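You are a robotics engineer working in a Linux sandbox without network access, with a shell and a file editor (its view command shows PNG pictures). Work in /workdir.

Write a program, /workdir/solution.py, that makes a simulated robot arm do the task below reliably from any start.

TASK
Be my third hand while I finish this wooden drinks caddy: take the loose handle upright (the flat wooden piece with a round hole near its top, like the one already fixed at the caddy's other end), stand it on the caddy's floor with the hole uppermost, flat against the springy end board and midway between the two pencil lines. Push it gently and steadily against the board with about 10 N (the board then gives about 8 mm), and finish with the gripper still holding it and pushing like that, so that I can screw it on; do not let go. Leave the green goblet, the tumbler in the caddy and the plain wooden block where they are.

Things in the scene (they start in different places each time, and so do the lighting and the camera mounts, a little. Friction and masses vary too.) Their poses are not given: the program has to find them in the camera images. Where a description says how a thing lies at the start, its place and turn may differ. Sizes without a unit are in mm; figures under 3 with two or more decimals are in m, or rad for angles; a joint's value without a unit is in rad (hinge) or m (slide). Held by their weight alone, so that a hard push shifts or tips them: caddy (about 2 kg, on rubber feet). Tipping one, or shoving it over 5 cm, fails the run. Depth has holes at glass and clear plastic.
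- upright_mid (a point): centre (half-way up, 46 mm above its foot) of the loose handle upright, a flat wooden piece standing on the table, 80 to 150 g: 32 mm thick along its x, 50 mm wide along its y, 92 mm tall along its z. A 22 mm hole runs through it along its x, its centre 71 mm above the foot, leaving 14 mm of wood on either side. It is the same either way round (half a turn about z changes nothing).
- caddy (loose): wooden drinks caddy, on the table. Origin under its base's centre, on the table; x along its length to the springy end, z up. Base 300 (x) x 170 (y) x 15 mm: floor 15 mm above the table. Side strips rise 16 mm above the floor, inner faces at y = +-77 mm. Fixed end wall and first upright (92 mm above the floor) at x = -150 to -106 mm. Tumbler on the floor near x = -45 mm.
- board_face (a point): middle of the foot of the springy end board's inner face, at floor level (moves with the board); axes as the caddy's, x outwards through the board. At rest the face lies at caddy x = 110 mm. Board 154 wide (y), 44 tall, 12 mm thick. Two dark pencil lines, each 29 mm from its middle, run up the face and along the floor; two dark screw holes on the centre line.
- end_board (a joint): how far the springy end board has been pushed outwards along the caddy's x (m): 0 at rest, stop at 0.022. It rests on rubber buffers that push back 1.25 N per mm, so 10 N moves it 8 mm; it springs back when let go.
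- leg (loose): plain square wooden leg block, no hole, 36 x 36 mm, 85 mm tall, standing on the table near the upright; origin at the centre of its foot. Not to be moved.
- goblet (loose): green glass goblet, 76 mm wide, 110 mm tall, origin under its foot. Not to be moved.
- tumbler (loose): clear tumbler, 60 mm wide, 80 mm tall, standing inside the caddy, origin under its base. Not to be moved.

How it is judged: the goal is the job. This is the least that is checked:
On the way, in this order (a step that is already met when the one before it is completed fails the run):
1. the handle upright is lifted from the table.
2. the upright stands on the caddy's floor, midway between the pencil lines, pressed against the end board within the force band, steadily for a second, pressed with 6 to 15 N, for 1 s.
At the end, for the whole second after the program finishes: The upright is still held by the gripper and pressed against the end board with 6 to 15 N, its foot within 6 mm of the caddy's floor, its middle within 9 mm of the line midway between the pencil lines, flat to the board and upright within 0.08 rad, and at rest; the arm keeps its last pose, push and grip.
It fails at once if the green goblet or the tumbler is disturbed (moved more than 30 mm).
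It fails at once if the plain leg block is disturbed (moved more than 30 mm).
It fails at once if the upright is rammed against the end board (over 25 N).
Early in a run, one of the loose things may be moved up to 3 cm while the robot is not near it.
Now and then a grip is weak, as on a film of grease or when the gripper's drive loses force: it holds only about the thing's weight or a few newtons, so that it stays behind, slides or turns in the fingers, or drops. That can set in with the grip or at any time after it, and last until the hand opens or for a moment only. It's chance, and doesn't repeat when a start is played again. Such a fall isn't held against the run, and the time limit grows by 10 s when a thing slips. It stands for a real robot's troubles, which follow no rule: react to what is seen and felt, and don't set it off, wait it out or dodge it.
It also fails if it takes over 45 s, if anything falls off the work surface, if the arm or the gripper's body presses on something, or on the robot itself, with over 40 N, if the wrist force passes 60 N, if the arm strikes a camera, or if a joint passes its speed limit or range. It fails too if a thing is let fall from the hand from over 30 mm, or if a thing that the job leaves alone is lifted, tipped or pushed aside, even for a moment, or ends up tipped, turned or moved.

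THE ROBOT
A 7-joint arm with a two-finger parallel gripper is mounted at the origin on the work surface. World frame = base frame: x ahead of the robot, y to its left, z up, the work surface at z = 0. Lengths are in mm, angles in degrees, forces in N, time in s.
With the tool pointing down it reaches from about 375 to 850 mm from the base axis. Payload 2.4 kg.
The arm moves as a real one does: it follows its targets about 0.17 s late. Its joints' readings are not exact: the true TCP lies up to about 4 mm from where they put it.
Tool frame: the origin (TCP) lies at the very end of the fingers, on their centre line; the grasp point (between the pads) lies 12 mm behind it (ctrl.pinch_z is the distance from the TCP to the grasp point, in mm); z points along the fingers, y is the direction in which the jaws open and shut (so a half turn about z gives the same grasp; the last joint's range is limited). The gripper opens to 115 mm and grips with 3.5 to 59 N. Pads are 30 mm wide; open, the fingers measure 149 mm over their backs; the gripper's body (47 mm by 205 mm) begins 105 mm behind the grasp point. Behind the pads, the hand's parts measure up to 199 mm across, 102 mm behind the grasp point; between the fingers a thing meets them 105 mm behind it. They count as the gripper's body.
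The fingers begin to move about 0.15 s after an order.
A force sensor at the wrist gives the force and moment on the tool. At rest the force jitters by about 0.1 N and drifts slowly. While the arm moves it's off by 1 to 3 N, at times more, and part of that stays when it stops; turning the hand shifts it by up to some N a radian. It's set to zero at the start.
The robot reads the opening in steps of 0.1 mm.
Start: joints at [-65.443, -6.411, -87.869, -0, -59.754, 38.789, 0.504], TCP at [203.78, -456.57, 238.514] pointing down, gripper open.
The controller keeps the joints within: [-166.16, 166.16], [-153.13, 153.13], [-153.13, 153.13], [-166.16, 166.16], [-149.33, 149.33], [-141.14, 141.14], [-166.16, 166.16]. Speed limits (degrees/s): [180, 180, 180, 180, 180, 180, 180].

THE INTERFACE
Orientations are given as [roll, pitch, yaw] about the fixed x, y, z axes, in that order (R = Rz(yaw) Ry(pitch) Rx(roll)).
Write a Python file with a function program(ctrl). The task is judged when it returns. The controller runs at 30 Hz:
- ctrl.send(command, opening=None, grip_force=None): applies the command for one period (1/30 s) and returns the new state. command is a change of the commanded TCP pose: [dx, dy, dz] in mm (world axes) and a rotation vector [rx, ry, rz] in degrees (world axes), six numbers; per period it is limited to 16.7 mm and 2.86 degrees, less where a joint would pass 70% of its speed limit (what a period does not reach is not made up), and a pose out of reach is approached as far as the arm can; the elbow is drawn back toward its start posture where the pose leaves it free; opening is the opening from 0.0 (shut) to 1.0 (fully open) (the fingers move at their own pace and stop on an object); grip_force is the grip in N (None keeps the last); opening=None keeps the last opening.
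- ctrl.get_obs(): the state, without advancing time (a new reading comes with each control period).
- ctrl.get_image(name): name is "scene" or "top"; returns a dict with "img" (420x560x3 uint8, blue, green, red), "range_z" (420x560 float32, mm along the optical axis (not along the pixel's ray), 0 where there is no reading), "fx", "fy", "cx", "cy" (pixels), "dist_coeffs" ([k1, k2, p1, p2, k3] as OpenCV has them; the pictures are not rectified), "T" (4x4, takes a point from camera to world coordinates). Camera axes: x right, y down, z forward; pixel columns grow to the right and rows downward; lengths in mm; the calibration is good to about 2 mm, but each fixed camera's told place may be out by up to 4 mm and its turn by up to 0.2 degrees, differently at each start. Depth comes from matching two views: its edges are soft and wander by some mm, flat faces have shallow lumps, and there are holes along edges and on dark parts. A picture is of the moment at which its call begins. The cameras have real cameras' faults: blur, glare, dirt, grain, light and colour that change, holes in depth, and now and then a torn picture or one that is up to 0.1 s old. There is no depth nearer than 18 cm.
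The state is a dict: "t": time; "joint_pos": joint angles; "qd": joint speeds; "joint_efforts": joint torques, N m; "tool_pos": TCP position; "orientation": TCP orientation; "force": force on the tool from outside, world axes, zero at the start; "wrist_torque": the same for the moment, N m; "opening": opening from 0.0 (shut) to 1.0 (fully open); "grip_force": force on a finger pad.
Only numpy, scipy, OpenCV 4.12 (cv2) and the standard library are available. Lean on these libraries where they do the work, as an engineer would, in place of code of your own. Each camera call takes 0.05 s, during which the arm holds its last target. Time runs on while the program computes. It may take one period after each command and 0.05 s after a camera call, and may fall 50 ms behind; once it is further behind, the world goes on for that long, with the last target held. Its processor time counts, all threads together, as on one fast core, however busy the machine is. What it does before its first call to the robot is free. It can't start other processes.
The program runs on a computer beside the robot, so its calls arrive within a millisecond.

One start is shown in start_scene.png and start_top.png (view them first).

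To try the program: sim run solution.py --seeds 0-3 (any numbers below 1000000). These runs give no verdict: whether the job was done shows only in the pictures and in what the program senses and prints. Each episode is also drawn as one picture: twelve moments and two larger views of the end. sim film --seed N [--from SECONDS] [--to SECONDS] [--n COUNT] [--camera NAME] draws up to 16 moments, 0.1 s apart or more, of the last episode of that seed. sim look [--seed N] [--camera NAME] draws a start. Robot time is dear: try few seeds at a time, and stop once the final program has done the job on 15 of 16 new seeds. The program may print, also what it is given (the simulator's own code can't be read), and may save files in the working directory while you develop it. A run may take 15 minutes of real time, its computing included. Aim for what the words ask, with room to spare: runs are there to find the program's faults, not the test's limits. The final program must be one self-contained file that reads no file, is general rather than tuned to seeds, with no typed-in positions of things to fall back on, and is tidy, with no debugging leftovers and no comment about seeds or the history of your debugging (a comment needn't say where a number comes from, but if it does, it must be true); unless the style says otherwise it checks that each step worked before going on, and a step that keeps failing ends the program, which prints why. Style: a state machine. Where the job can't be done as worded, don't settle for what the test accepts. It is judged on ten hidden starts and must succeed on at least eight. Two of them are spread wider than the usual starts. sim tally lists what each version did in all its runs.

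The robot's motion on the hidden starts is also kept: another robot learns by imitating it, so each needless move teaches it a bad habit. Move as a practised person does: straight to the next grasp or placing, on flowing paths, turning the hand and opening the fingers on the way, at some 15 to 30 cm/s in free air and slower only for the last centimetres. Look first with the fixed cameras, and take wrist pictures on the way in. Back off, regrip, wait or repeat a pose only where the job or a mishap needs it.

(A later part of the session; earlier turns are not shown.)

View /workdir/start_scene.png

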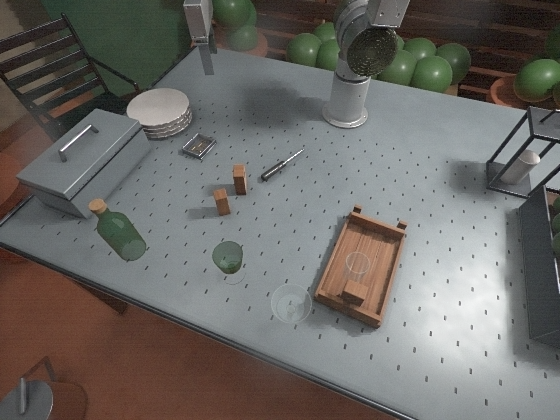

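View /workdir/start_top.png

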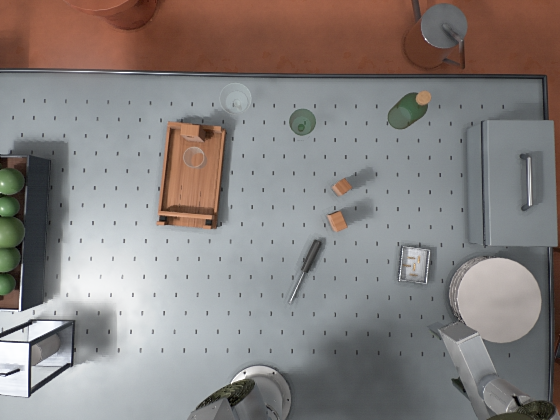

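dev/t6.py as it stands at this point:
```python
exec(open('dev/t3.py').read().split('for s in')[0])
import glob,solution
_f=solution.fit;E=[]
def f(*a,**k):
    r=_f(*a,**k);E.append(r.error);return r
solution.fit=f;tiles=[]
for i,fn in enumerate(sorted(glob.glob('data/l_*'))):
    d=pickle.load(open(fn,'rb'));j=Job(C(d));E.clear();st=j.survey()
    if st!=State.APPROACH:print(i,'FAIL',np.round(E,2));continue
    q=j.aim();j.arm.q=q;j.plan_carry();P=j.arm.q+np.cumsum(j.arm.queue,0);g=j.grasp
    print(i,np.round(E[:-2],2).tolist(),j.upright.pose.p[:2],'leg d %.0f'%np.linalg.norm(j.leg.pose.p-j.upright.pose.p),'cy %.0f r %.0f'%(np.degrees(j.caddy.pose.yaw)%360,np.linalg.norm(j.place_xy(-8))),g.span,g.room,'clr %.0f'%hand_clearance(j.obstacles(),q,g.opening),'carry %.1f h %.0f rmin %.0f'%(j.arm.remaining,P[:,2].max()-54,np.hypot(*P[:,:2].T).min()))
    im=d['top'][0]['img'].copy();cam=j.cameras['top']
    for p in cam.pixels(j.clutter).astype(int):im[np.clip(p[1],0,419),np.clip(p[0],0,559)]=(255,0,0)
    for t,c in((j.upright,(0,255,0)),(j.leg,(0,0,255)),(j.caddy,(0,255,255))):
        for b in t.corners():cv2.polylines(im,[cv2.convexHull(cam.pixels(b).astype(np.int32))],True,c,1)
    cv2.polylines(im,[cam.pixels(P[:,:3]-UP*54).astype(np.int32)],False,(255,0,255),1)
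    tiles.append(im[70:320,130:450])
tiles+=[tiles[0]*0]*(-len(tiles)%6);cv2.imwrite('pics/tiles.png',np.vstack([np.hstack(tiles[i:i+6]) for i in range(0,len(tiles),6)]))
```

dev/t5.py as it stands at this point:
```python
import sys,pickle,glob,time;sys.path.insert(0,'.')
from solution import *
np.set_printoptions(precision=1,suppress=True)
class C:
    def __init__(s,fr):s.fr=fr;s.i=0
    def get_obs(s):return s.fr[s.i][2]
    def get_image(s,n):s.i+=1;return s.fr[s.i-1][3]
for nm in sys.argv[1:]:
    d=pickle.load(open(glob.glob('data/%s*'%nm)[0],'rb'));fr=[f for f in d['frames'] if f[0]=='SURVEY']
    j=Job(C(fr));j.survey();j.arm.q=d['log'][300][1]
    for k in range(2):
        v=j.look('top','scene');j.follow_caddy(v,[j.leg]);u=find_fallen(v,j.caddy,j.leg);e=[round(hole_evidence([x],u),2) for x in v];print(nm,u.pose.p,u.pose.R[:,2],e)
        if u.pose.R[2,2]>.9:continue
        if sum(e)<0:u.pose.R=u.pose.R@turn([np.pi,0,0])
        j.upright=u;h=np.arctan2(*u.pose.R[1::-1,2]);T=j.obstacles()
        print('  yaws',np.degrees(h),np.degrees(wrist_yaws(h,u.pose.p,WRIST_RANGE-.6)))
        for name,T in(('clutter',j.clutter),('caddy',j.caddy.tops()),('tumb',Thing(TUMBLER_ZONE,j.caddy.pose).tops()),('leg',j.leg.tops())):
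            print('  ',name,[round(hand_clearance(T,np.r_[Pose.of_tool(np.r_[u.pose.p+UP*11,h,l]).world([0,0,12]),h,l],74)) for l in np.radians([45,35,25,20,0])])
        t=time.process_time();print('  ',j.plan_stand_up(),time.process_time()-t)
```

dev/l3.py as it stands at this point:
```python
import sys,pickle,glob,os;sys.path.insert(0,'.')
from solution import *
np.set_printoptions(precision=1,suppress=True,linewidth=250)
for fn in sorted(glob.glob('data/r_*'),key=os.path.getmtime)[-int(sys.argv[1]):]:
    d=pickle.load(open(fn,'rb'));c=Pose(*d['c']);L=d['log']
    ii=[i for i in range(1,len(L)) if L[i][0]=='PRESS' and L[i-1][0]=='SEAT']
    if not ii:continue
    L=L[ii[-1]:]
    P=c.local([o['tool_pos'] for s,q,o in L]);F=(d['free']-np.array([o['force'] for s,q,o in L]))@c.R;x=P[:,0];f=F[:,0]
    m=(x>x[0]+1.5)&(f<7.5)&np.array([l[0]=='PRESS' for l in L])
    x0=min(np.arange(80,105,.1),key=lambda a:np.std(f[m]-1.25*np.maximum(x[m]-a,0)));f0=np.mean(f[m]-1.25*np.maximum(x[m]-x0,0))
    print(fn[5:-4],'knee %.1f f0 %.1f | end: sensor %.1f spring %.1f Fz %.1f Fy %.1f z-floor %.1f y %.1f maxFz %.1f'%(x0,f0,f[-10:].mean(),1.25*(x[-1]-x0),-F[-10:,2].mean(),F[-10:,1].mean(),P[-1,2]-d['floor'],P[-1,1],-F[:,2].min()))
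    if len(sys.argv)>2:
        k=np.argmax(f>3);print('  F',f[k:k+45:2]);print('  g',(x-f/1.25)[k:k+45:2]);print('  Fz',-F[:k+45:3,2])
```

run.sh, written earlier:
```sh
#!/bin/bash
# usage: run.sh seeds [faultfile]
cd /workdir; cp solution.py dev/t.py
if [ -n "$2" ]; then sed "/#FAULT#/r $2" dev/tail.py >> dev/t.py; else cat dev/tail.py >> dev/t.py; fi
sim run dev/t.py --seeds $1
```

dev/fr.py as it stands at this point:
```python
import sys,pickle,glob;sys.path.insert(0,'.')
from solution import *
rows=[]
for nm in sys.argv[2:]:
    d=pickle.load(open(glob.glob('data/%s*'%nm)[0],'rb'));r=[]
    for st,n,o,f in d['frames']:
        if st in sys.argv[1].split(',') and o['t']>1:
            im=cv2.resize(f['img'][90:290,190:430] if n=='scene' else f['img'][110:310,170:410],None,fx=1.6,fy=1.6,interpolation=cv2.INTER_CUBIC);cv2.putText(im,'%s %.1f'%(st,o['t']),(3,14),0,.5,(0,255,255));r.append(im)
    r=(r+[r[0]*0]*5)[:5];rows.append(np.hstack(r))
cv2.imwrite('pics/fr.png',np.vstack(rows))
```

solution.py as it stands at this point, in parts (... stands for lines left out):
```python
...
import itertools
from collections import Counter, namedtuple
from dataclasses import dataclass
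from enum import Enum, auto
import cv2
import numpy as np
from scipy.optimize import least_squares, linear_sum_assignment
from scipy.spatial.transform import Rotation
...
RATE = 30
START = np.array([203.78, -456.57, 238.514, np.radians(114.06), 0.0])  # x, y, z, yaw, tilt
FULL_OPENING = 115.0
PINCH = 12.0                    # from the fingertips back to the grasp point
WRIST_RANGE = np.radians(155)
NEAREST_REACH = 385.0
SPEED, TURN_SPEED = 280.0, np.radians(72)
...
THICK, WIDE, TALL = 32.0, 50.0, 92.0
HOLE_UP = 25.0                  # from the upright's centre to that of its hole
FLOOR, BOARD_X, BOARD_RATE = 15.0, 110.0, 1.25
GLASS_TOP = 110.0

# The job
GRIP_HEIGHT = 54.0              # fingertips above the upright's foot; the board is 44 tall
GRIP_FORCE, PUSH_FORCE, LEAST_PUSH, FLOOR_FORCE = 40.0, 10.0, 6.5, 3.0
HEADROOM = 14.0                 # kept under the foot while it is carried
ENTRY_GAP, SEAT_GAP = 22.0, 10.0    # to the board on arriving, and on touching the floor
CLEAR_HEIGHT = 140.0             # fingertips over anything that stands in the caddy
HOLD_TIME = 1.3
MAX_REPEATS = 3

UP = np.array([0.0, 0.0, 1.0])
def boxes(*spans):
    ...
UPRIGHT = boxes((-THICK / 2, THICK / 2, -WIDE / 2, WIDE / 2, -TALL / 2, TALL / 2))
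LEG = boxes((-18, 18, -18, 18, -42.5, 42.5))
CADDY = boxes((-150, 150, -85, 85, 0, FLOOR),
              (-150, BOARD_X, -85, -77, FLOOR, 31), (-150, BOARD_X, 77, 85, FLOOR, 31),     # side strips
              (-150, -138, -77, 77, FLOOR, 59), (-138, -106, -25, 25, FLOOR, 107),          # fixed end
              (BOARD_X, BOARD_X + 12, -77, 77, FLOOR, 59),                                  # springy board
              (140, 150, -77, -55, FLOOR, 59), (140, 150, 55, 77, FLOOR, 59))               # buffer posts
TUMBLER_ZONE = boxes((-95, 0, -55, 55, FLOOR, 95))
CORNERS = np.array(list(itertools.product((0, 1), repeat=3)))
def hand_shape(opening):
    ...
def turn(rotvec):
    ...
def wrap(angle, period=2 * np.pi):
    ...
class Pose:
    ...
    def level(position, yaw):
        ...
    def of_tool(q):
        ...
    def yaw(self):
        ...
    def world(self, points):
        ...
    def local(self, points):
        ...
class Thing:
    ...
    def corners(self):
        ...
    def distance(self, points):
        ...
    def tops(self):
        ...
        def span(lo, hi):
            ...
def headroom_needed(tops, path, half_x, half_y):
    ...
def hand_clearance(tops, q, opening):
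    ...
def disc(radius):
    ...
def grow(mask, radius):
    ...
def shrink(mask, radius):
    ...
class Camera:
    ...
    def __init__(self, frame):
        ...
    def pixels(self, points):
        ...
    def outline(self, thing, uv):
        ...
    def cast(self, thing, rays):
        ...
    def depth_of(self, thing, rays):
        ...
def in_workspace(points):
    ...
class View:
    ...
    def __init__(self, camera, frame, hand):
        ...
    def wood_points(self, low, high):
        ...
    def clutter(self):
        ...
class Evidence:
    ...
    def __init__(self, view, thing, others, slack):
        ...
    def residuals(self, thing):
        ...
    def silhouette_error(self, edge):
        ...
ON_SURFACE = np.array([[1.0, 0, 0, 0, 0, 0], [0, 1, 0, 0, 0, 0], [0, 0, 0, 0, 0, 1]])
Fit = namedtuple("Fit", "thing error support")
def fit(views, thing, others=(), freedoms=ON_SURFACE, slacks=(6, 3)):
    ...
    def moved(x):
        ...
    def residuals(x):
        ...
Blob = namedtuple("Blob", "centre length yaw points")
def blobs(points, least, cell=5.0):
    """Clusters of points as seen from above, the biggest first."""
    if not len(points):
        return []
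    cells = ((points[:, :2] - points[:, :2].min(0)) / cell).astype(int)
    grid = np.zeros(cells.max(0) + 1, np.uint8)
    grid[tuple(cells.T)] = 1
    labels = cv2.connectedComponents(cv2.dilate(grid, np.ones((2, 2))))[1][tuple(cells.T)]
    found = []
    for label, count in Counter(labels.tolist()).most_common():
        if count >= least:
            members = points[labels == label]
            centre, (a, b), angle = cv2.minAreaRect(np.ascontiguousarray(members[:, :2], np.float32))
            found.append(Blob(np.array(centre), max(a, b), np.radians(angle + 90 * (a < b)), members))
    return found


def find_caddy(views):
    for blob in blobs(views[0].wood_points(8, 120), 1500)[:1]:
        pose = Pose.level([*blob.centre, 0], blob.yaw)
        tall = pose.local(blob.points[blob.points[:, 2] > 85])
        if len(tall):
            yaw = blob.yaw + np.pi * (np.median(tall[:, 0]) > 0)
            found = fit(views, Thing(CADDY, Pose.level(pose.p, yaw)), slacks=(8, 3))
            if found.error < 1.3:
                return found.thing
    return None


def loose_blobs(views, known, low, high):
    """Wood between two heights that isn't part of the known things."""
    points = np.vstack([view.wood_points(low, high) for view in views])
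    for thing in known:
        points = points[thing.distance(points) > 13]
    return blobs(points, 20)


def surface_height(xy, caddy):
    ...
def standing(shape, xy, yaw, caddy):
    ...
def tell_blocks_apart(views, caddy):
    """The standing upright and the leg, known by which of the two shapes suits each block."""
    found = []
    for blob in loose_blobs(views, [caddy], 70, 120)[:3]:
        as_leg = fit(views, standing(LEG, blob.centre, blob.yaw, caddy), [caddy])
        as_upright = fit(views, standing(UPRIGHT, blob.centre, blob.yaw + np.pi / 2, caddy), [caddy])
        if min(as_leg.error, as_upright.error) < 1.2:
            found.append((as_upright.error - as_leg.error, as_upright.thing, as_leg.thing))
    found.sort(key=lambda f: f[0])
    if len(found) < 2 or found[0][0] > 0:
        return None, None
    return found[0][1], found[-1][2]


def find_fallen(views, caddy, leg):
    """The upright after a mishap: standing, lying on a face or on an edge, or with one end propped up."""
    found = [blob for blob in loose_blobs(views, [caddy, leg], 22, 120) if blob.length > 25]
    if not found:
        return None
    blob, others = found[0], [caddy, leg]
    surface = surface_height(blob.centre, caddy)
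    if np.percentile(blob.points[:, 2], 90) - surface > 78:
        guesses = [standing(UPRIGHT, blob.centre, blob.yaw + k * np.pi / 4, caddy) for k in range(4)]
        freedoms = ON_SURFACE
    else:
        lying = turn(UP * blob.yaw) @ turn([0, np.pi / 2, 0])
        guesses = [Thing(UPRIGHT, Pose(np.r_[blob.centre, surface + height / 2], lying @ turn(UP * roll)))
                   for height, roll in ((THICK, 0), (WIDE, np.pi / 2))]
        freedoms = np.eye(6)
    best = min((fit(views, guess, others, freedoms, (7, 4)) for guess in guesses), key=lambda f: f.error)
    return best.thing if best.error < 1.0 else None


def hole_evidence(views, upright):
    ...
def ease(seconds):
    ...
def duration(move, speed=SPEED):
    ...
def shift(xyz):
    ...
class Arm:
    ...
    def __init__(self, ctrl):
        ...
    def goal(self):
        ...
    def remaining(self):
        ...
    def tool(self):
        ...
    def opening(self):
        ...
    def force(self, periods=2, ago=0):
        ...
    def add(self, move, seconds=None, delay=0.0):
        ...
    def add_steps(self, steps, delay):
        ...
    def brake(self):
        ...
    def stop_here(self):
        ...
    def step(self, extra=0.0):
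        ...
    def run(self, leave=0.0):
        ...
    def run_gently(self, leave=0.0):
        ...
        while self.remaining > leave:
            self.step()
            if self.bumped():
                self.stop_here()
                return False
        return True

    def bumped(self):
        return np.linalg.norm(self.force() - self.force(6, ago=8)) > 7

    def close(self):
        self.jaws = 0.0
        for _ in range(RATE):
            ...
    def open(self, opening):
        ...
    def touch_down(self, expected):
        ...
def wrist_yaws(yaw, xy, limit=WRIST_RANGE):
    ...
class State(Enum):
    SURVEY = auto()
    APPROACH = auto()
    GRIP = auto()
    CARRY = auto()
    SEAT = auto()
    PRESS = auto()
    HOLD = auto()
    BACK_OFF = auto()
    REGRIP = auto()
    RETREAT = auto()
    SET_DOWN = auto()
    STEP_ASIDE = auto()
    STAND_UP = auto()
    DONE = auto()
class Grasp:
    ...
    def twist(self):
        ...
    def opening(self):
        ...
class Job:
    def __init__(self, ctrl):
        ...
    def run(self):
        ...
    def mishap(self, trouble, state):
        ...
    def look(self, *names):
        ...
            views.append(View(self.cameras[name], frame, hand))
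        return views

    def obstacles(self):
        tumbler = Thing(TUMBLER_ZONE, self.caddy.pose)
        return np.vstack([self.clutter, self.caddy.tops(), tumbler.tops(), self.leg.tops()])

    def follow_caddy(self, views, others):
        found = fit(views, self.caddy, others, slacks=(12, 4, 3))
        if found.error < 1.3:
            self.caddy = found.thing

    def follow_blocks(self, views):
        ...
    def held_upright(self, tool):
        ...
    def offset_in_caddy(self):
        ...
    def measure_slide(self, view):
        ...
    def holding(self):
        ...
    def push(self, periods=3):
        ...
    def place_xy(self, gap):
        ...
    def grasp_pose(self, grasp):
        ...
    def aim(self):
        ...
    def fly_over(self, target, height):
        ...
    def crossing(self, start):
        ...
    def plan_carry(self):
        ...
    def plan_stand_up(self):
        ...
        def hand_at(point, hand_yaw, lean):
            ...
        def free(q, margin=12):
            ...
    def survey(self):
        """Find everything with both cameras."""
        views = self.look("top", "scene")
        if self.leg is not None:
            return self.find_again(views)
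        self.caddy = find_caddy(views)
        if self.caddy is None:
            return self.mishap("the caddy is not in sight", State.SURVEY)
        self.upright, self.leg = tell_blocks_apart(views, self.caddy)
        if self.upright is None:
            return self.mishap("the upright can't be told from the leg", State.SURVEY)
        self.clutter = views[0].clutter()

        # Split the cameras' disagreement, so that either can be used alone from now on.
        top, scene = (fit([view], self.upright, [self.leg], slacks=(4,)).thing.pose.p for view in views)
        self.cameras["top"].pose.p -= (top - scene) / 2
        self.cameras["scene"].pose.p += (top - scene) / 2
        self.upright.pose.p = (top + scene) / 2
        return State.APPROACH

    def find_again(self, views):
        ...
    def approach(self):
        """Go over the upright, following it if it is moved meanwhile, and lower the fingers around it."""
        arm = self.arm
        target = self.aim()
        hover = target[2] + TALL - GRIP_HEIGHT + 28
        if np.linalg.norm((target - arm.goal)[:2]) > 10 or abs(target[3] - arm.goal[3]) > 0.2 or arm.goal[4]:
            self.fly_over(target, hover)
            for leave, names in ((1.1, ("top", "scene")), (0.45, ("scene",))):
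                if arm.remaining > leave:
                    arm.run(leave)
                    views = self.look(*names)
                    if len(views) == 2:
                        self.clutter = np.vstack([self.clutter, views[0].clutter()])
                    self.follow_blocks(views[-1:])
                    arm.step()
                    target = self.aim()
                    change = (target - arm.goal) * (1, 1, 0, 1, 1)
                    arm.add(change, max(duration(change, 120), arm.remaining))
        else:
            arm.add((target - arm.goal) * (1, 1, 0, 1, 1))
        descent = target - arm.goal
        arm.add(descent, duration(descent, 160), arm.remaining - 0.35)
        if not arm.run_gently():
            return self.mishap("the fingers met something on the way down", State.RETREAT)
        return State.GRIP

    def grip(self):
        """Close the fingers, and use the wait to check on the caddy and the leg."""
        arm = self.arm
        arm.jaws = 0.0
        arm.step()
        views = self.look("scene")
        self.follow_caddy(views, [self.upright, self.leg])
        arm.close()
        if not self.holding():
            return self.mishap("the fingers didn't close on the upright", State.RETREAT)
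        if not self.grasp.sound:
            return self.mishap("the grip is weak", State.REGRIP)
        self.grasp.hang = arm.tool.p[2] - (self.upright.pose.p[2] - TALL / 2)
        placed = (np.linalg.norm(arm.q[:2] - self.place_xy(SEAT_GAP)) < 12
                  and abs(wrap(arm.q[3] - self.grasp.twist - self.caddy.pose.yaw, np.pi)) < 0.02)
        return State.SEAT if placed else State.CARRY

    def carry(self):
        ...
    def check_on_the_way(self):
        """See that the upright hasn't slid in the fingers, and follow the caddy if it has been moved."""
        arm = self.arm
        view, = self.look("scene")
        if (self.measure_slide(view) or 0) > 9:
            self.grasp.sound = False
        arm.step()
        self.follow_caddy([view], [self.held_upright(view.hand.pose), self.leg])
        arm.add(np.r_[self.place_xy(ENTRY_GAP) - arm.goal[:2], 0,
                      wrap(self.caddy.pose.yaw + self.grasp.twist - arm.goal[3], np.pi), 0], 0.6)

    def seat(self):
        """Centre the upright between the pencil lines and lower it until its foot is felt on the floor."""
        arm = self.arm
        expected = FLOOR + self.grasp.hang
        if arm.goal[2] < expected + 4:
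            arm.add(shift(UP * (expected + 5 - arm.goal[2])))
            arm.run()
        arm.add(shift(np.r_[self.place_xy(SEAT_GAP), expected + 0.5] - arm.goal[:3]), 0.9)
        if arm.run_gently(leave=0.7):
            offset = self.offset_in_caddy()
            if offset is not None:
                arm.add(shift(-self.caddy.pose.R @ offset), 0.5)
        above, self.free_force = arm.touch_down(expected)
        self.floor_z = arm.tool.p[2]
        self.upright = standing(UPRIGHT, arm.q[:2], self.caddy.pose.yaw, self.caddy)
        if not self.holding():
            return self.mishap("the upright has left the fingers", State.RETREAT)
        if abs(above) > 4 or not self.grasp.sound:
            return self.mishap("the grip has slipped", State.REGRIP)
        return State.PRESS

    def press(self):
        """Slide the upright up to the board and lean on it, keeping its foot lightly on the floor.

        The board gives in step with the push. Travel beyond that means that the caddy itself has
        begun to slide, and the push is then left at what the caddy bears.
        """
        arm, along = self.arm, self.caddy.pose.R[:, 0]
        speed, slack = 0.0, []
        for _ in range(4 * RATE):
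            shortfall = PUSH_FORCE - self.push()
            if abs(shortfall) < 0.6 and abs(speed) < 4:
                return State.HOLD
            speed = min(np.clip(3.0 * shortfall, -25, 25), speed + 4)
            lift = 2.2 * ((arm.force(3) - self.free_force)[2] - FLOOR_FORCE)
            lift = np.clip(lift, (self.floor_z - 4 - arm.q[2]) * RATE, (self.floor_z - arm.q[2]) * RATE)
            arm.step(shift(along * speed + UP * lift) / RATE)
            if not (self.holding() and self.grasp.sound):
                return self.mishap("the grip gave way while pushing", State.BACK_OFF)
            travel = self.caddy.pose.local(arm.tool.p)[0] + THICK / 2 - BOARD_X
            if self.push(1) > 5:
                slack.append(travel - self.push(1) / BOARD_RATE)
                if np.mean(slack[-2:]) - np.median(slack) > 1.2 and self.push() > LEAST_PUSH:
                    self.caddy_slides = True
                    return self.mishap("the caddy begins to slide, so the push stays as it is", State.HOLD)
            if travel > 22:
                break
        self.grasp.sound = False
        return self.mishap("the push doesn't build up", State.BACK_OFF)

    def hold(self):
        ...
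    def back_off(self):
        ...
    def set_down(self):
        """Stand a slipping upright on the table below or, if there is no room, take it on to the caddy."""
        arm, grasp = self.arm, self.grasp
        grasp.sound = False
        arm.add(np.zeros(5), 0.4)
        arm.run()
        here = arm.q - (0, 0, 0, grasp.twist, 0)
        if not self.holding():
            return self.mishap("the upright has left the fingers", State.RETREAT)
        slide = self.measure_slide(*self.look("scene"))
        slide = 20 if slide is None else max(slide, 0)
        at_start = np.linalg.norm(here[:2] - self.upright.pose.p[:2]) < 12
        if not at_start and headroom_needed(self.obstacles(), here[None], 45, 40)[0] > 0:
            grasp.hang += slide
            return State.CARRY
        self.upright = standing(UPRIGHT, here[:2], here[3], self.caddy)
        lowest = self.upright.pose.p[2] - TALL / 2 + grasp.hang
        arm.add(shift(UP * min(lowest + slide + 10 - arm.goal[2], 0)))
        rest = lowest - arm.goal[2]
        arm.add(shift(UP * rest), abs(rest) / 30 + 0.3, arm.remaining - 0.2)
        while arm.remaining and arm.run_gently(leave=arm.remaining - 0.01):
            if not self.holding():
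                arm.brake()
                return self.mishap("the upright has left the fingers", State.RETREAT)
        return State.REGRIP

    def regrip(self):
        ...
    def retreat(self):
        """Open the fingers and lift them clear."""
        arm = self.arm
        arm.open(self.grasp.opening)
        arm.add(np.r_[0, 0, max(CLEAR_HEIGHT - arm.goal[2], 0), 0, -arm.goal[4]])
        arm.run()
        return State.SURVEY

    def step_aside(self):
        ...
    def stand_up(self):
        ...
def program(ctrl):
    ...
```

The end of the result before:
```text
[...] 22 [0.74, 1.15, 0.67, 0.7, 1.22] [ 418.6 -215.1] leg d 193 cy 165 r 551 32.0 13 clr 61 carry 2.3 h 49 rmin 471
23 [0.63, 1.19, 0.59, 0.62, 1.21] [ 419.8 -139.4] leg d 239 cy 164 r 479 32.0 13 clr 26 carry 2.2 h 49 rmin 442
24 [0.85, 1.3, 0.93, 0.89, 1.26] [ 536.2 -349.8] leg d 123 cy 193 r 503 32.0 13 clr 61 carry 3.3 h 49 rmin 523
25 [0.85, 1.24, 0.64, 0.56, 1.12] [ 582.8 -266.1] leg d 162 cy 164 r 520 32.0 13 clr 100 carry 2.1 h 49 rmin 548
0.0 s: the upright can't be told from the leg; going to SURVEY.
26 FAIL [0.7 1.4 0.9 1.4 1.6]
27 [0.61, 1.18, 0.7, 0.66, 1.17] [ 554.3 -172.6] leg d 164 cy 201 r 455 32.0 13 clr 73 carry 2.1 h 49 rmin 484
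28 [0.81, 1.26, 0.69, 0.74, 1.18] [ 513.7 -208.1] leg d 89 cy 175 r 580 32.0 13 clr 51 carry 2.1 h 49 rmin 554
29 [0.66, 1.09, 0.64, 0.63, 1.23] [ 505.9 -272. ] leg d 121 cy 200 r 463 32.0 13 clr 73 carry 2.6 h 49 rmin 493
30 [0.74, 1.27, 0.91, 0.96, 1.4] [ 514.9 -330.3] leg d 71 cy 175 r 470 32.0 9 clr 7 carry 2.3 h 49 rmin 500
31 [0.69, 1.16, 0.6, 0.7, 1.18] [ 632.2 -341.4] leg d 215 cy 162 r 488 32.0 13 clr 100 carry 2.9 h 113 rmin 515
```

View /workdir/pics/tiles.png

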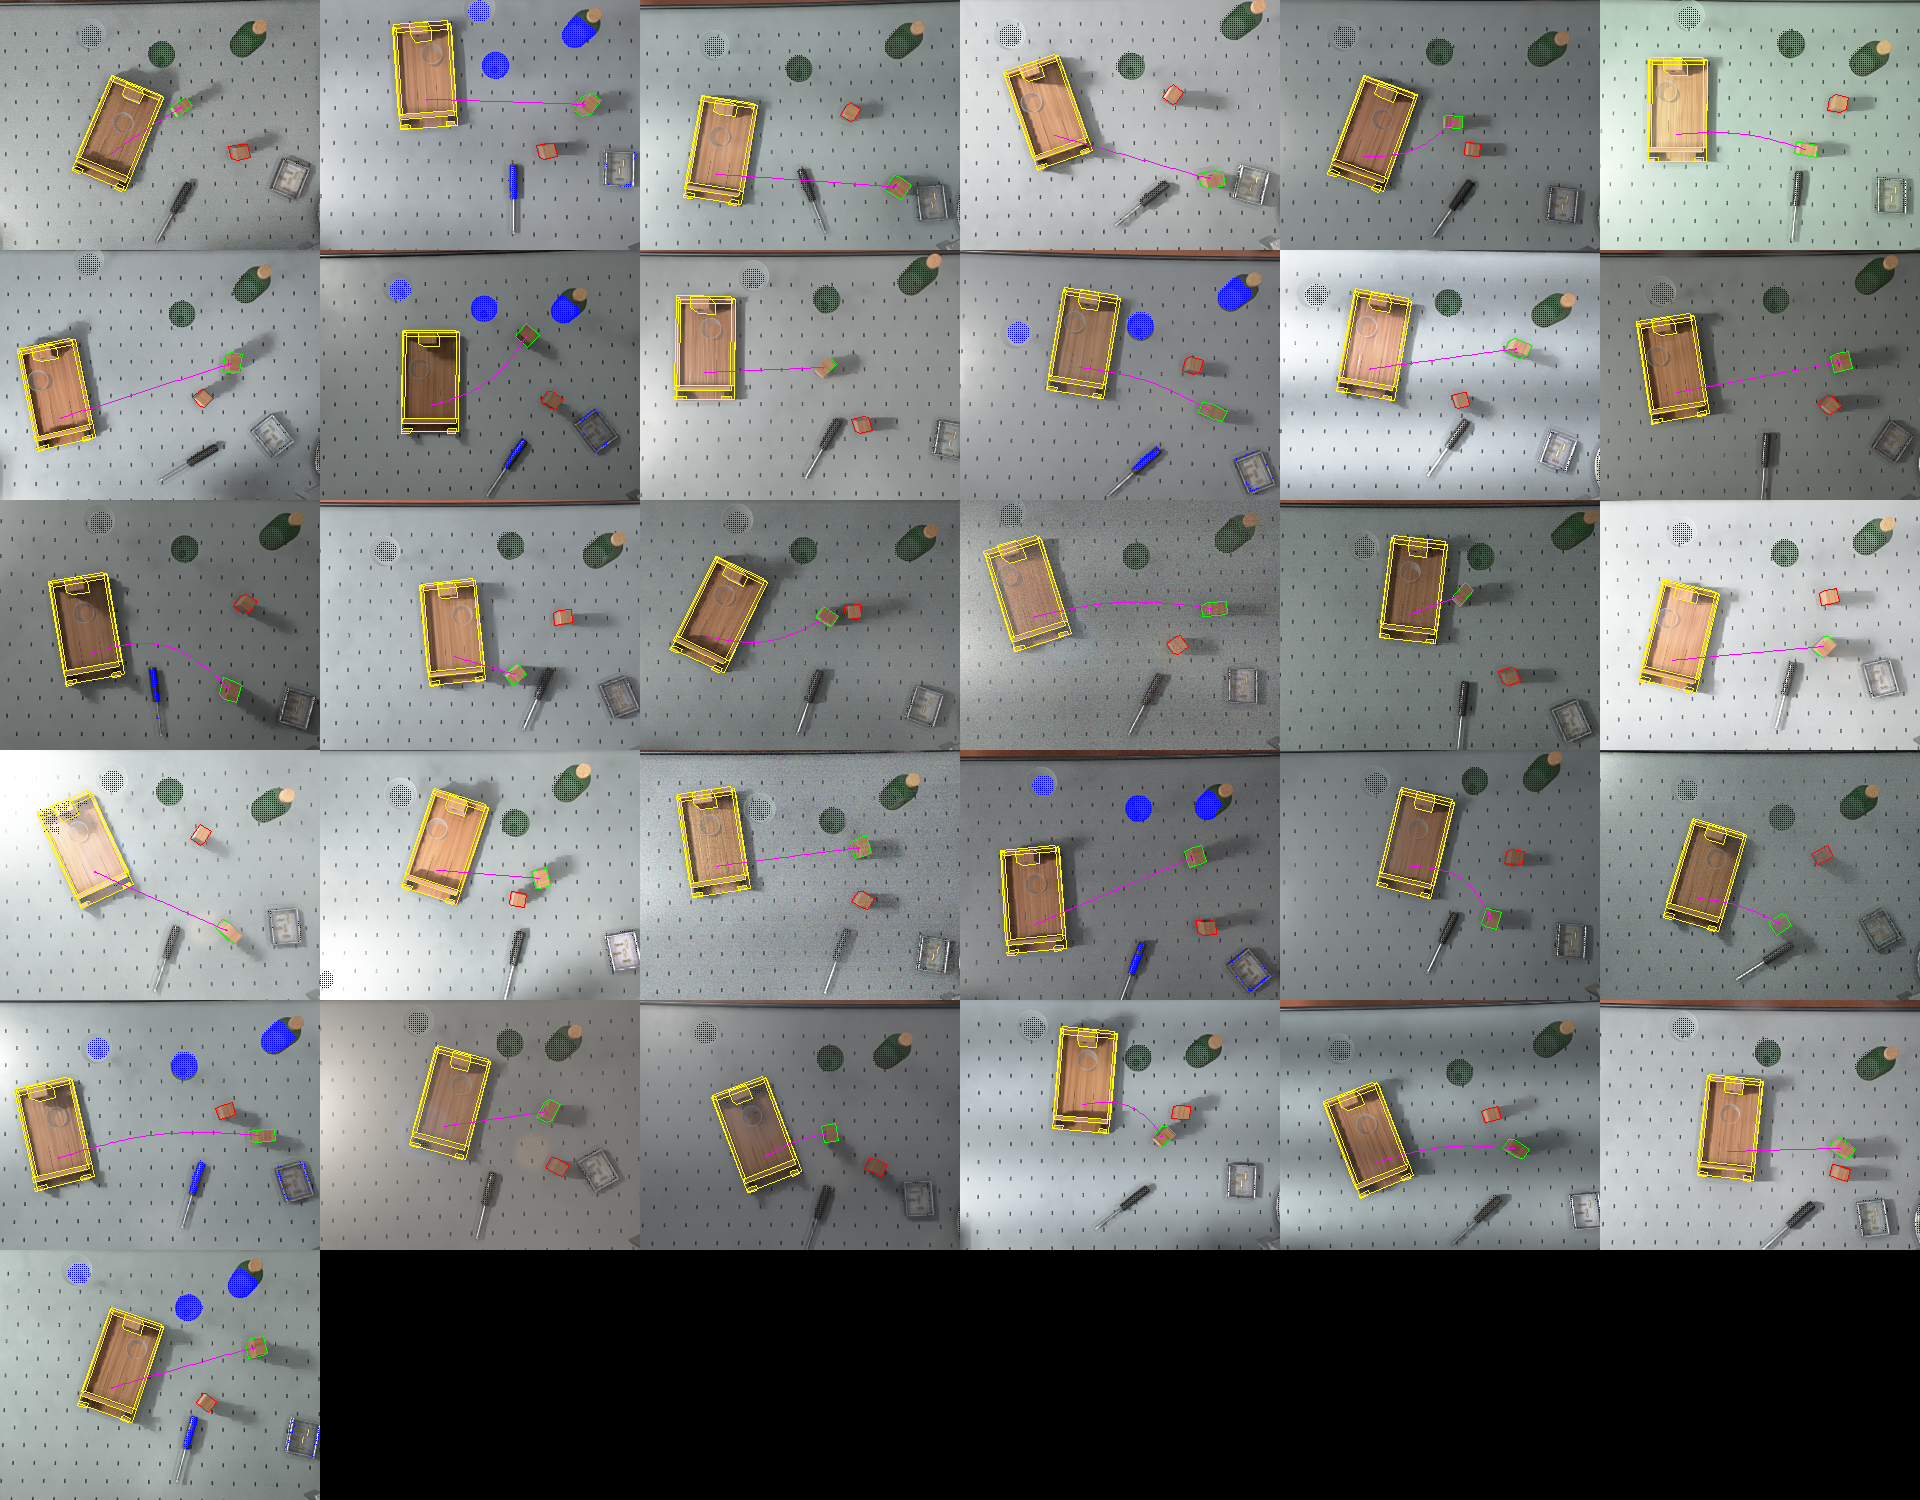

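```bash
cd /workdir; cat > dev/t7.py <<'E'
exec(open('dev/t3.py').read().split('for s in')[0])
import glob
F=sorted(glob.glob('data/l_*'));rows=[]
for i in(26,4,30,24,18):
    d=pickle.load(open(F[i],'rb'));j=Job(C(d));V=j.look('top','scene');c=find_caddy(V);r=[]
    B=loose_blobs(V,[c],70,120);print(i,[(b.centre.round(),round(b.length),len(b.points)) for b in B])
    for b in B[:2]:
      print('   ',[[(lambda f:(round(float(f.error),2),f.thing.pose.p[:2].round().tolist()))(fit(v,standing(sh,b.centre,b.yaw+np.pi/2,c),[c])) for v in([V[0]],[V[1]])] for sh in(UPRIGHT,LEG)])
    for v,n in zip(V,('top','scene')):
        u,w=v.camera.pixels(np.r_[(B[0].centre+B[1].centre)/2,40])[0].astype(int);roi=np.s_[w-35:w+35,u-35:u+35]
        z=cv2.applyColorMap(np.clip((v.points[...,2]+10)*2,0,255).astype(np.uint8),cv2.COLORMAP_TURBO);z[~v.seen]=0
        r+=[cv2.resize(a[roi],(280,280),interpolation=0) for a in(d[n][0]['img'],z,cv2.cvtColor(np.clip(v.warmth*800+40,0,255).astype(np.uint8),8))]
    rows.append(np.hstack(r))
cv2.imwrite('pics/fr.png',np.vstack(rows))
E
python3 dev/t7.py
```

View /workdir/pics/fr.png

```text
26 [(array([ 522., -252.]), 54, 320), (array([ 451., -293.]), 43, 226)]
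    [[(0.56, [524.0, -256.0]), (0.89, [518.0, -253.0])], [(1.18, [524.0, -258.0]), (1.41, [517.0, -255.0])]]
    [[(1.18, [449.0, -296.0]), (1.79, [457.0, -288.0])], [(0.5, [448.0, -299.0]), (1.66, [448.0, -293.0])]]
4 [(array([ 574., -119.]), 49, 326), (array([ 497., -175.]), 37, 230)]
    [[(0.46, [572.0, -122.0]), (0.88, [571.0, -121.0])], [(1.15, [573.0, -118.0]), (1.31, [569.0, -119.0])]]
    [[(1.3, [498.0, -179.0]), (1.55, [506.0, -169.0])], [(0.49, [493.0, -178.0]), (1.26, [495.0, -176.0])]]
30 [(array([ 518., -328.]), 49, 292), (array([ 443., -322.]), 38, 193)]
    [[(0.55, [519.0, -330.0]), (0.73, [511.0, -330.0])], [(1.09, [517.0, -334.0]), (1.09, [512.0, -327.0])]]
    [[(1.27, [443.0, -324.0]), (1.5, [451.0, -325.0])], [(0.47, [445.0, -325.0]), (0.96, [440.0, -325.0])]]
24 [(array([ 537., -349.]), 59, 323), (array([ 608., -247.]), 42, 216)]
    [[(0.59, [539.0, -352.0]), (0.63, [533.0, -348.0])], [(1.2, [539.0, -351.0]), (1.21, [531.0, -346.0])]]
    [[(1.25, [608.0, -247.0]), (1.09, [606.0, -247.0])], [(0.61, [610.0, -253.0]), (0.62, [606.0, -248.0])]]
18 [(array([ 390., -265.]), 56, 296), (array([ 668., -197.]), 38, 265)]
    [[(0.43, [389.0, -266.0]), (0.51, [387.0, -265.0])], [(1.22, [389.0, -266.0]), (0.93, [387.0, -264.0])]]
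    [[(1.34, [668.0, -196.0]), (1.06, [666.0, -198.0])], [(0.71, [668.0, -198.0]), (0.5, [666.0, -197.0])]]
```

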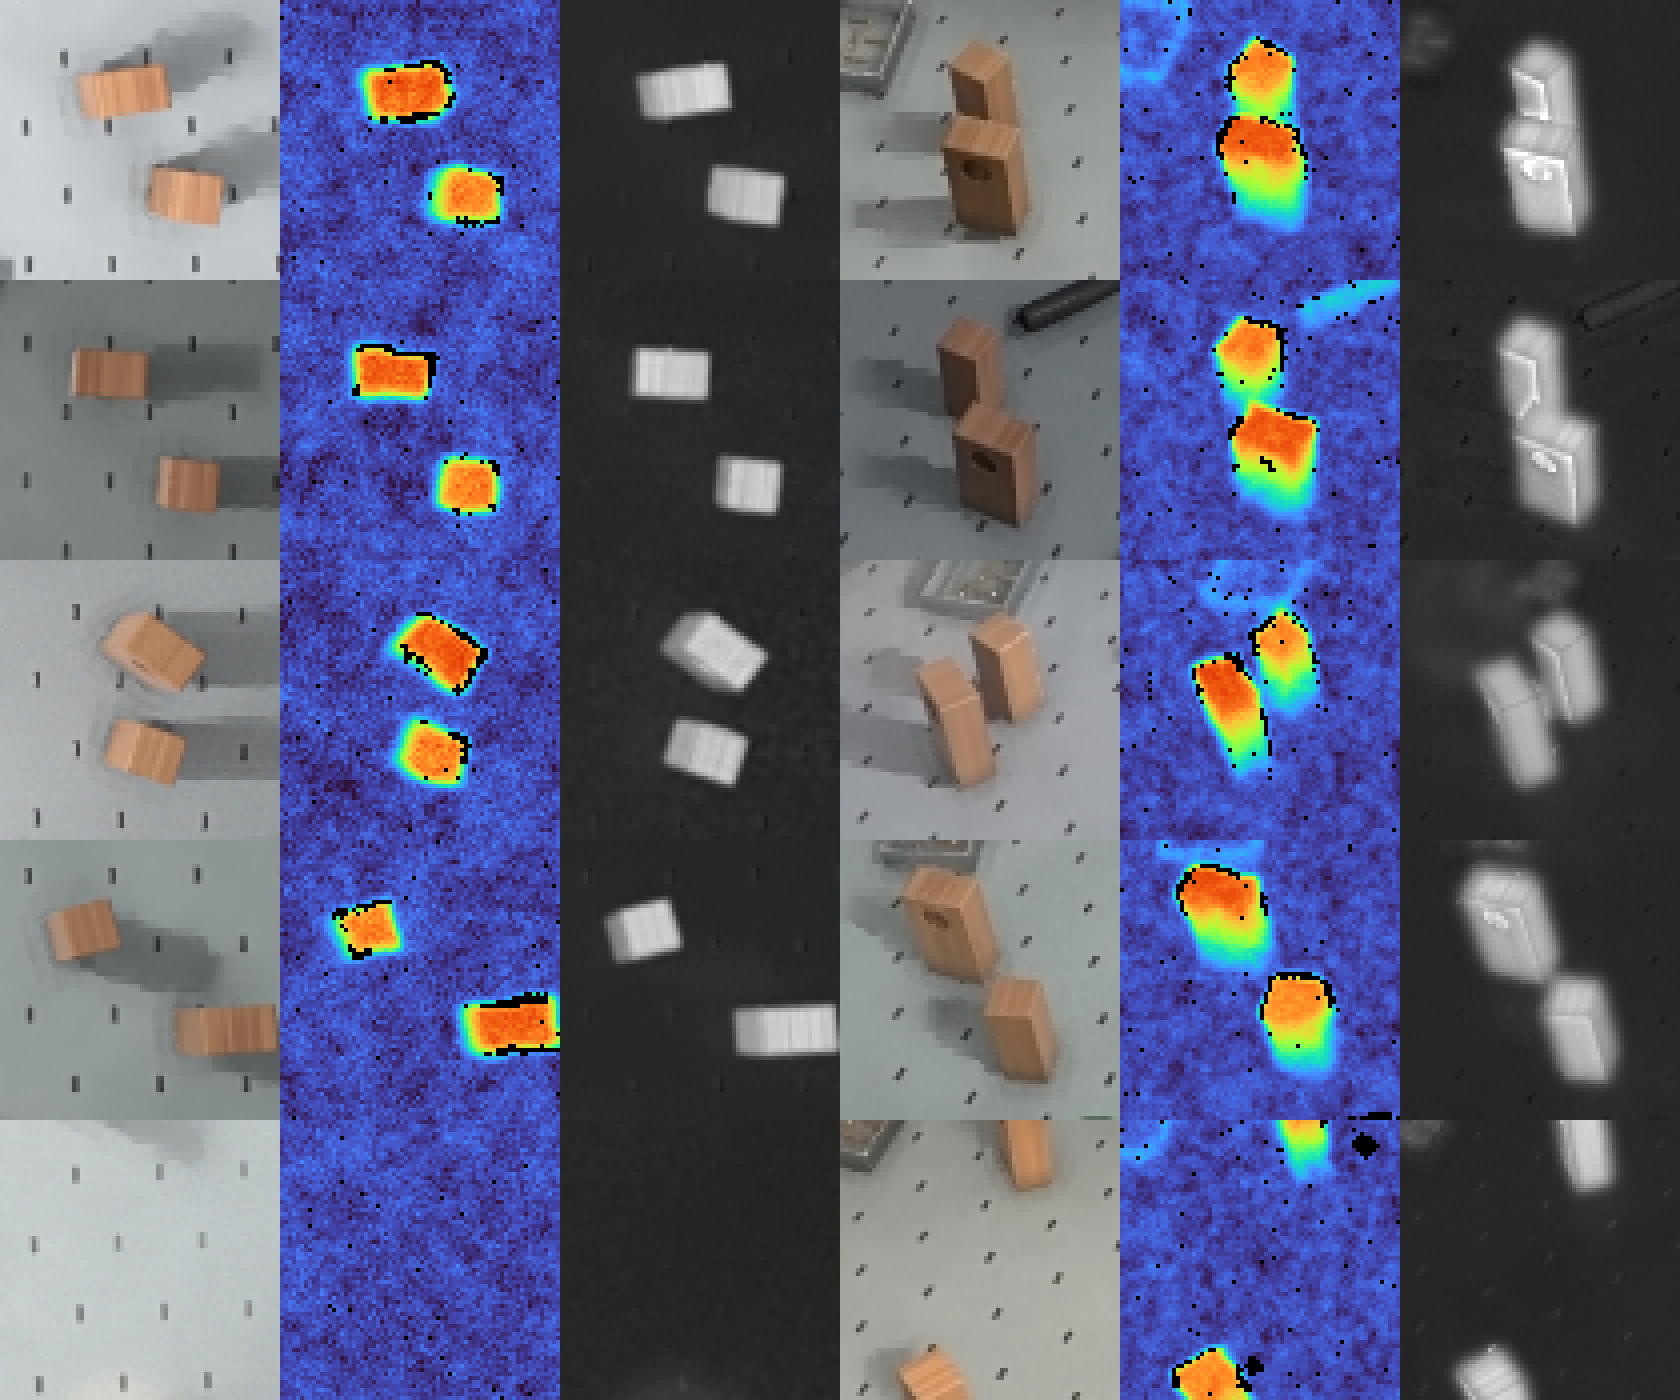

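```bash
cd /workdir; python3 - <<'E'
exec(open('dev/ed.py').read())
between('def find_caddy','def loose_blobs','''def find_caddy(views):
    """The biggest patch of low wood, turned so that its tall fixed upright is at -x."""
    for view in views:
        for blob in blobs(view.wood_points(8, 66), 1200)[:1]:
            tall = Pose.level([*blob.centre, 0], blob.yaw).local(view.wood_points(85, 120))
            tall = tall[(np.abs(tall[:, :2]) < (170, 50)).all(1)]
            if len(tall):
                pose = Pose.level([*blob.centre, 0], blob.yaw + np.pi * (np.median(tall[:, 0]) > 0))
                found = fit(views, Thing(CADDY, pose), slacks=(8, 3))
                if found.error < 1.3:
                    return found.thing
    return None


''')
between('    found = []\n    for blob in loose_blobs(views, [caddy], 70','    found.sort','''    candidates = loose_blobs(views, [caddy], 70, 120)[:3]
    found = []
    for blob in candidates:
        others = [caddy] + [standing(LEG, b.centre, b.yaw, caddy) for b in candidates if b is not blob]
        as_leg = fit(views, standing(LEG, blob.centre, blob.yaw, caddy), others)
        as_upright = fit(views, standing(UPRIGHT, blob.centre, blob.yaw + np.pi / 2, caddy), others)
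        if min(as_leg.error, as_upright.error) < 1.4:
            found.append((as_upright.error - as_leg.error, as_upright.thing, as_leg.thing))
''')
rep('''    def follow_caddy''','''    def note_clutter(self, view):
        tops = view.clutter()
        for thing in (self.caddy, self.upright, self.leg):
            tops = tops[thing.distance(tops) > 12]
        self.clutter = np.vstack([self.clutter, tops])

    def follow_caddy''')
rep("self.clutter = views[0].clutter()","self.note_clutter(views[0])")
rep('''                    if len(views) == 2:
                        self.clutter = np.vstack([self.clutter, views[0].clutter()])
                    self.follow_blocks(views[-1:])
''','''                    self.follow_blocks(views[-1:])
                    if "top" in names:
                        self.note_clutter(views[0])
''')
rep("(0.45, (","(0.35, (")
rep('''        self.follow_caddy(views, [self.upright, self.leg])
''','''        self.follow_blocks(views)
        self.follow_caddy(views, [self.upright, self.leg])
''')
rep('''        if (self.measure_slide(view) or 0) > 9:
''','''        if (self.measure_slide(view) or 0) > 9 and (self.measure_slide(*self.look("scene")) or 0) > 9:
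''')
rep("abs(above) > 4 or","abs(above) > 2 or")
rep(" > 1.2 and self.push() > LEAST_PUSH:"," > 1.2:");rep("10.0, 6.5, 3.0","10.0, 7.0, 3.0")
rep('''    def bumped(self):''','''    def settle(self):
        """Come to rest in free air, and take up any motion that the controller had to leave out."""
        self.add(np.zeros(5), 0.35, self.remaining)
        self.run()
        jaw_axis = self.tool.R[:, 1]
        error = np.r_[self.tool.p - self.q[:3], wrap(np.arctan2(jaw_axis[0], -jaw_axis[1]) - self.q[3]), 0]
        if np.linalg.norm(error[:3]) > 10 or abs(error[3]) > 0.04:
            self.q = self.q + error

    def bumped(self):''')
rep('''0, -arm.goal[4]])
        arm.run()''','''0, -arm.goal[4]])
        arm.settle()''')
rep('''        arm.add(np.zeros(5), 0.4)
        arm.run()
''','''        arm.add(np.zeros(5), 0.35)
        arm.run()
''')
rep('''        freedoms = np.eye(6)
    best = min((fit(views, guess, others, freedoms, (7, 4)) for guess in guesses), key=lambda f: f.error)
''','''    best = min((fit(views, guess, others, slacks=(7, 4)) for guess in guesses), key=lambda f: f.error)
    propped = fit(views, best.thing, others, np.eye(6), slacks=(7, 4))
    if propped.error < 0.75 * best.error and abs(propped.thing.pose.R[2, 2]) < 0.9:
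        best = propped
''')
rep("        freedoms = ON_SURFACE\n","")
save()
E
OMP_NUM_THREADS=1 python3 dev/t6.py | cut -c1-75;  OMP_NUM_THREADS=1 python3 dev/t5.py r_577_54_2057 r_576_151_2056 r_588_96_2063 r_574_149_2176| grep -e r_5
cat > dev/f_mix.py <<'E'
def FAULT(s,opening,force):
    j=s.job;kind=getattr(s,'kind',None)
    if kind is None: kind=s.kind={557:0,575:1,591:2,504:3}[min((557,575,591,504),key=lambda a:abs(a-j.caddy.pose.p[0]))];print('fault',kind);s.n=0
    d=np.linalg.norm(j.arm.tool.p[:2]-j.place_xy(22))
    if kind==0 and s.n==0 and s.state=='PRESS' and j.push()>6:s.n=1
    if kind==0 and s.n==1:
        if opening>0:s.n=2
        return opening,3.5
    if kind in(1,2) and s.state=='CARRY' and s.n==0 and d<{1:160,2:75}[kind]:s.n=1
    if kind in(1,2) and 1<=s.n<={1:1,2:4}[kind]:
        s.n+=1;return (j.grasp.span+{1:.6,2:3}[kind])/115,force
    if kind==3 and not s.n:
        s.n=1
        def aim():
            j.grasp=Grasp(WIDE,8);j.arm.jaws=j.grasp.opening;return j.grasp_pose(j.grasp)
        j.aim=aim
    return opening,force
E
dev/run.sh 0-3 dev/f_mix.py; python3 dev/l3.py 4
```

```text
0 [0.69, 1.15, 0.69, 0.76, 1.28] [ 617.3 -155.2] leg d 213 cy 156 r 460 32.
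1 [0.61, 1.2, 0.65, 0.67, 1.19] [ 610.9 -359.7] leg d 172 cy 185 r 599 32.0
2 [0.77, 1.37, 0.66, 0.6, 1.14] [ 383.5 -371.7] leg d 257 cy 170 r 435 32.0
3 [0.84, 1.23, 0.73, 0.81, 1.28] [ 385.9 -345.7] leg d 267 cy 199 r 498 32.
4 [0.59, 1.15, 0.53, 0.71, 1.27] [ 571.9 -120.8] leg d 97 cy 161 r 466 32.0
5 [0.99, 1.19, 0.71, 0.83, 1.25] [ 497.4 -195.9] leg d 162 cy 181 r 538 32.
6 [0.63, 1.19, 0.71, 0.6, 1.18] [ 588.8 -304. ] leg d 134 cy 192 r 447 32.0
7 [0.52, 1.13, 0.6, 0.72, 1.13] [ 678.2 -213. ] leg d 203 cy 178 r 458 32.0
8 [0.67, 1.17, 0.52, 0.71, 1.31] [ 594.7 -128.2] leg d 196 cy 180 r 594 32.
9 [0.85, 1.26, 0.92, 0.89, 1.33] [ 489.1 -329.9] leg d 142 cy 172 r 579 32.
10 [0.76, 1.2, 0.92, 0.88, 1.33] [ 643.  -313.8] leg d 227 cy 171 r 558 32.
11 [0.64, 1.2, 0.7, 0.88, 1.27] [ 608.9 -323.7] leg d 132 cy 188 r 524 32.0
12 [0.63, 1.17, 0.68, 0.82, 1.18] [ 373.3 -271.4] leg d 249 cy 191 r 458 32
13 [0.8, 1.29, 0.77, 0.81, 1.19] [ 427.9 -156.5] leg d 219 cy 186 r 450 32.
14 [0.68, 1.18, 0.67, 0.68, 1.18] [ 578.7 -155.1] leg d 77 cy 155 r 532 32.
15 [0.96, 1.2, 0.63, 0.64, 1.2] [ 587.7 -344.7] leg d 147 cy 197 r 571 32.0
16 [0.92, 1.31, 0.72, 0.67, 1.27] [ 669.  -132.9] leg d 271 cy 173 r 585 32
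17 [0.91, 1.23, 0.61, 0.65, 1.19] [ 481.7 -237. ] leg d 144 cy 165 r 476 32
18 [0.74, 1.12, 0.55, 0.65, 1.2] [ 388.2 -265.4] leg d 286 cy 203 r 550 32.
19 [0.81, 1.3, 0.85, 0.79, 1.26] [ 553.7 -234.2] leg d 88 cy 162 r 555 32.0
20 [0.71, 1.2, 0.57, 0.65, 1.16] [ 645.9 -263.2] leg d 154 cy 188 r 588 32.
21 [0.66, 1.18, 0.58, 0.66, 1.25] [ 632.  -302.9] leg d 205 cy 184 r 446 32
22 [0.74, 1.15, 0.67, 0.7, 1.22] [ 418.6 -215.1] leg d 193 cy 165 r 551 32.
23 [0.63, 1.19, 0.59, 0.62, 1.21] [ 419.8 -139.4] leg d 239 cy 164 r 479 32
24 [0.85, 1.3, 0.91, 0.86, 1.23] [ 536.3 -349.8] leg d 123 cy 193 r 503 32.
25 [0.85, 1.24, 0.64, 0.56, 1.12] [ 582.8 -266.1] leg d 162 cy 164 r 520 32
26 [0.67, 1.2, 0.76, 0.95, 1.31] [ 522.1 -254.2] leg d 86 cy 205 r 520 32.0
27 [0.61, 1.18, 0.7, 0.66, 1.17] [ 554.3 -172.6] leg d 164 cy 201 r 455 32.
28 [0.81, 1.26, 0.69, 0.74, 1.18] [ 513.7 -208.1] leg d 89 cy 175 r 580 32.
29 [0.66, 1.07, 0.56, 0.58, 1.17] [ 505.9 -272. ] leg d 121 cy 200 r 463 32
30 [0.74, 1.23, 0.85, 0.77, 1.26] [ 514.9 -330.4] leg d 71 cy 175 r 470 50.
31 [0.69, 1.16, 0.6, 0.7, 1.18] [ 632.2 -341.4] leg d 215 cy 162 r 488 32.0
r_577_54_2057 [ 633.5 -111.3   16. ] [0.8 0.6 0. ] [0.0, np.float32(1.09)]
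r_577_54_2057 [ 633.8 -111.7   16. ] [0.8 0.6 0. ] [np.float32(1.78), np.float32(1.07)]
r_576_151_2056 [586.9 -79.9  16. ] [0.7 0.7 0. ] [0.0, np.float32(0.9)]
r_576_151_2056 [587.3 -79.5  16. ] [0.7 0.7 0. ] [np.float32(1.88), np.float32(1.27)]
r_588_96_2063 [ 551.8 -138.7   16. ] [-0.7  0.7  0. ] [0.0, np.float32(1.39)]
r_588_96_2063 [ 550.9 -138.3   46. ] [0. 0. 1.] [0.0, 0.0]
r_574_149_2176 [595.2 -79.3  16. ] [0.7 0.7 0. ] [0.0, np.float32(0.64)]
r_574_149_2176 [597.9 -79.4  16. ] [0. 1. 0.] [0.0, 0.0]
seed 0: ran (12.34 s, 0.11 s of it while the program computed)
  peaks (forces smoothed over 0.04 s; joint_speed as a share of its limit): {'wrist_N': 10.58, 'joint_speed': 0.4}
  printed:
    fault 3
    Holding the upright against the board with 10.4 N.
    SURVEY@0.0 APPROACH@0.1 GRIP@3.7 CARRY@4.0 slide=0.9 SEAT@7.2 side=[0.3 0.4] PRESS@8.0 HOLD@9.1 side=[ 1.4 -3.1] side=[ 1.1 -2.7]
    r_500_194_2351 Grasp(span=50.0, room=8, hang=np.float64(54.65097132412501), sound=True)
seed 1: ran (16.69 s, 0.11 s of it while the program computed)
  peaks (forces smoothed over 0.04 s; joint_speed as a share of its limit): {'wrist_N': 11.49, 'joint_speed': 0.5}
  printed:
    fault 0
    8.4 s: the grip gave way while pushing; going to BACK_OFF.
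    Holding the upright against the board with 9.8 N.
    SURVEY@0.0 APPROACH@0.1 GRIP@2.7 CARRY@3.1 slide=0.4 SEAT@6.1 side=[0.8 3.3] PRESS@7.3 BACK_OFF@8.4 REGRIP@9.1 GRIP@9.5 SEAT@9.9 side=[0.5 3.3] PRESS@11.5 HOLD@13.5 side=[-0.5 -0.8] side=[-0.5 -1.7]
    r_557_163_2358 Grasp(span=32.0, room=13, hang=np.float64(55.261034062357325), sound=True)
seed 2: ran (18.88 s, 0.1 s of it while the program computed)
  peaks (forces smoothed over 0.04 s; joint_speed as a share of its limit): {'wrist_N': 26.01, 'joint_speed': 0.36}
  printed:
    fault 2
    6.1 s: the grip is slipping; going to SET_DOWN.
    6.5 s: the upright bumped into something; going to SET_DOWN.
    8.6 s: the grip has slipped; going to REGRIP.
    11.1 s: the grip has slipped; going to REGRIP.
    Holding the upright against the board with 9.7 N.
    SURVEY@0.0 APPROACH@0.1 GRIP@3.3 CARRY@3.7 slide=-0.9 SET_DOWN@6.1 slide=27.4 CARRY@6.5 SET_DOWN@6.5 slide=-0.6 CARRY@7.0 slide=-0.7 SEAT@7.7 side=[1.1 2.6] REGRIP@8.6 GRIP@9.4 SEAT@9.9 side=[1.  4.4] REGRIP@11.1 GRIP@11.8 SEAT@12.2 side=[2.8 5.1] PRESS@13.8 HOLD@15.7 side=[1.8 0.1] side=[ 3.3 -0.9]
    r_588_97_2362 Grasp(span=32.0, room=13, hang=np.float64(54.85503842282719), sound=True)
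seed 3: ran (15.49 s, 0.09 s of it while the program computed)
  peaks (forces smoothed over 0.04 s; joint_speed as a share of its limit): {'wrist_N': 9.81, 'joint_speed': 0.37}
  printed:
    fault 1
    5.5 s: the grip is slipping; going to SET_DOWN.
    8.0 s: the grip has slipped; going to REGRIP.
    Holding the upright against the board with 9.8 N.
    SURVEY@0.0 APPROACH@0.1 GRIP@3.4 CARRY@3.8 slide=-1.6 SET_DOWN@5.5 slide=-3.4 CARRY@5.8 slide=-2.6 SEAT@6.9 side=[-0.6  0.2] REGRIP@8.0 GRIP@8.4 SEAT@8.8 side=[ 0.9 -0.9] PRESS@10.5 HOLD@12.3 side=[0.9 0.8] side=[1.  0.8]
    r_574_54_2356 Grasp(span=32.0, room=13, hang=np.float64(53.903234832984694), sound=True)
seed 0 drawn, picture: /workdir/pics/film_66_0.png
seed 1 drawn, picture: /workdir/pics/film_66_1.png
seed 2 drawn, picture: /workdir/pics/film_66_2.png
seed 3 drawn, picture: /workdir/pics/film_66_3.png
4 run
r_500_194_2351 knee 91.0 f0 0.7 | end: sensor 10.4 spring 9.8 Fz 2.7 Fy -3.0 z-floor 0.0 y -1.9 maxFz 5.4
r_574_54_2356 knee 91.8 f0 2.5 | end: sensor 9.8 spring 8.2 Fz 1.7 Fy 1.2 z-floor 0.2 y 0.9 maxFz 11.8
r_557_163_2358 knee 94.3 f0 2.1 | end: sensor 9.8 spring 8.4 Fz 2.6 Fy 0.3 z-floor 0.2 y -4.6 maxFz 13.7
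r_588_97_2362 knee 93.9 f0 2.5 | end: sensor 9.7 spring 7.9 Fz 3.3 Fy -1.2 z-floor 0.2 y -6.1 maxFz 12.2
```

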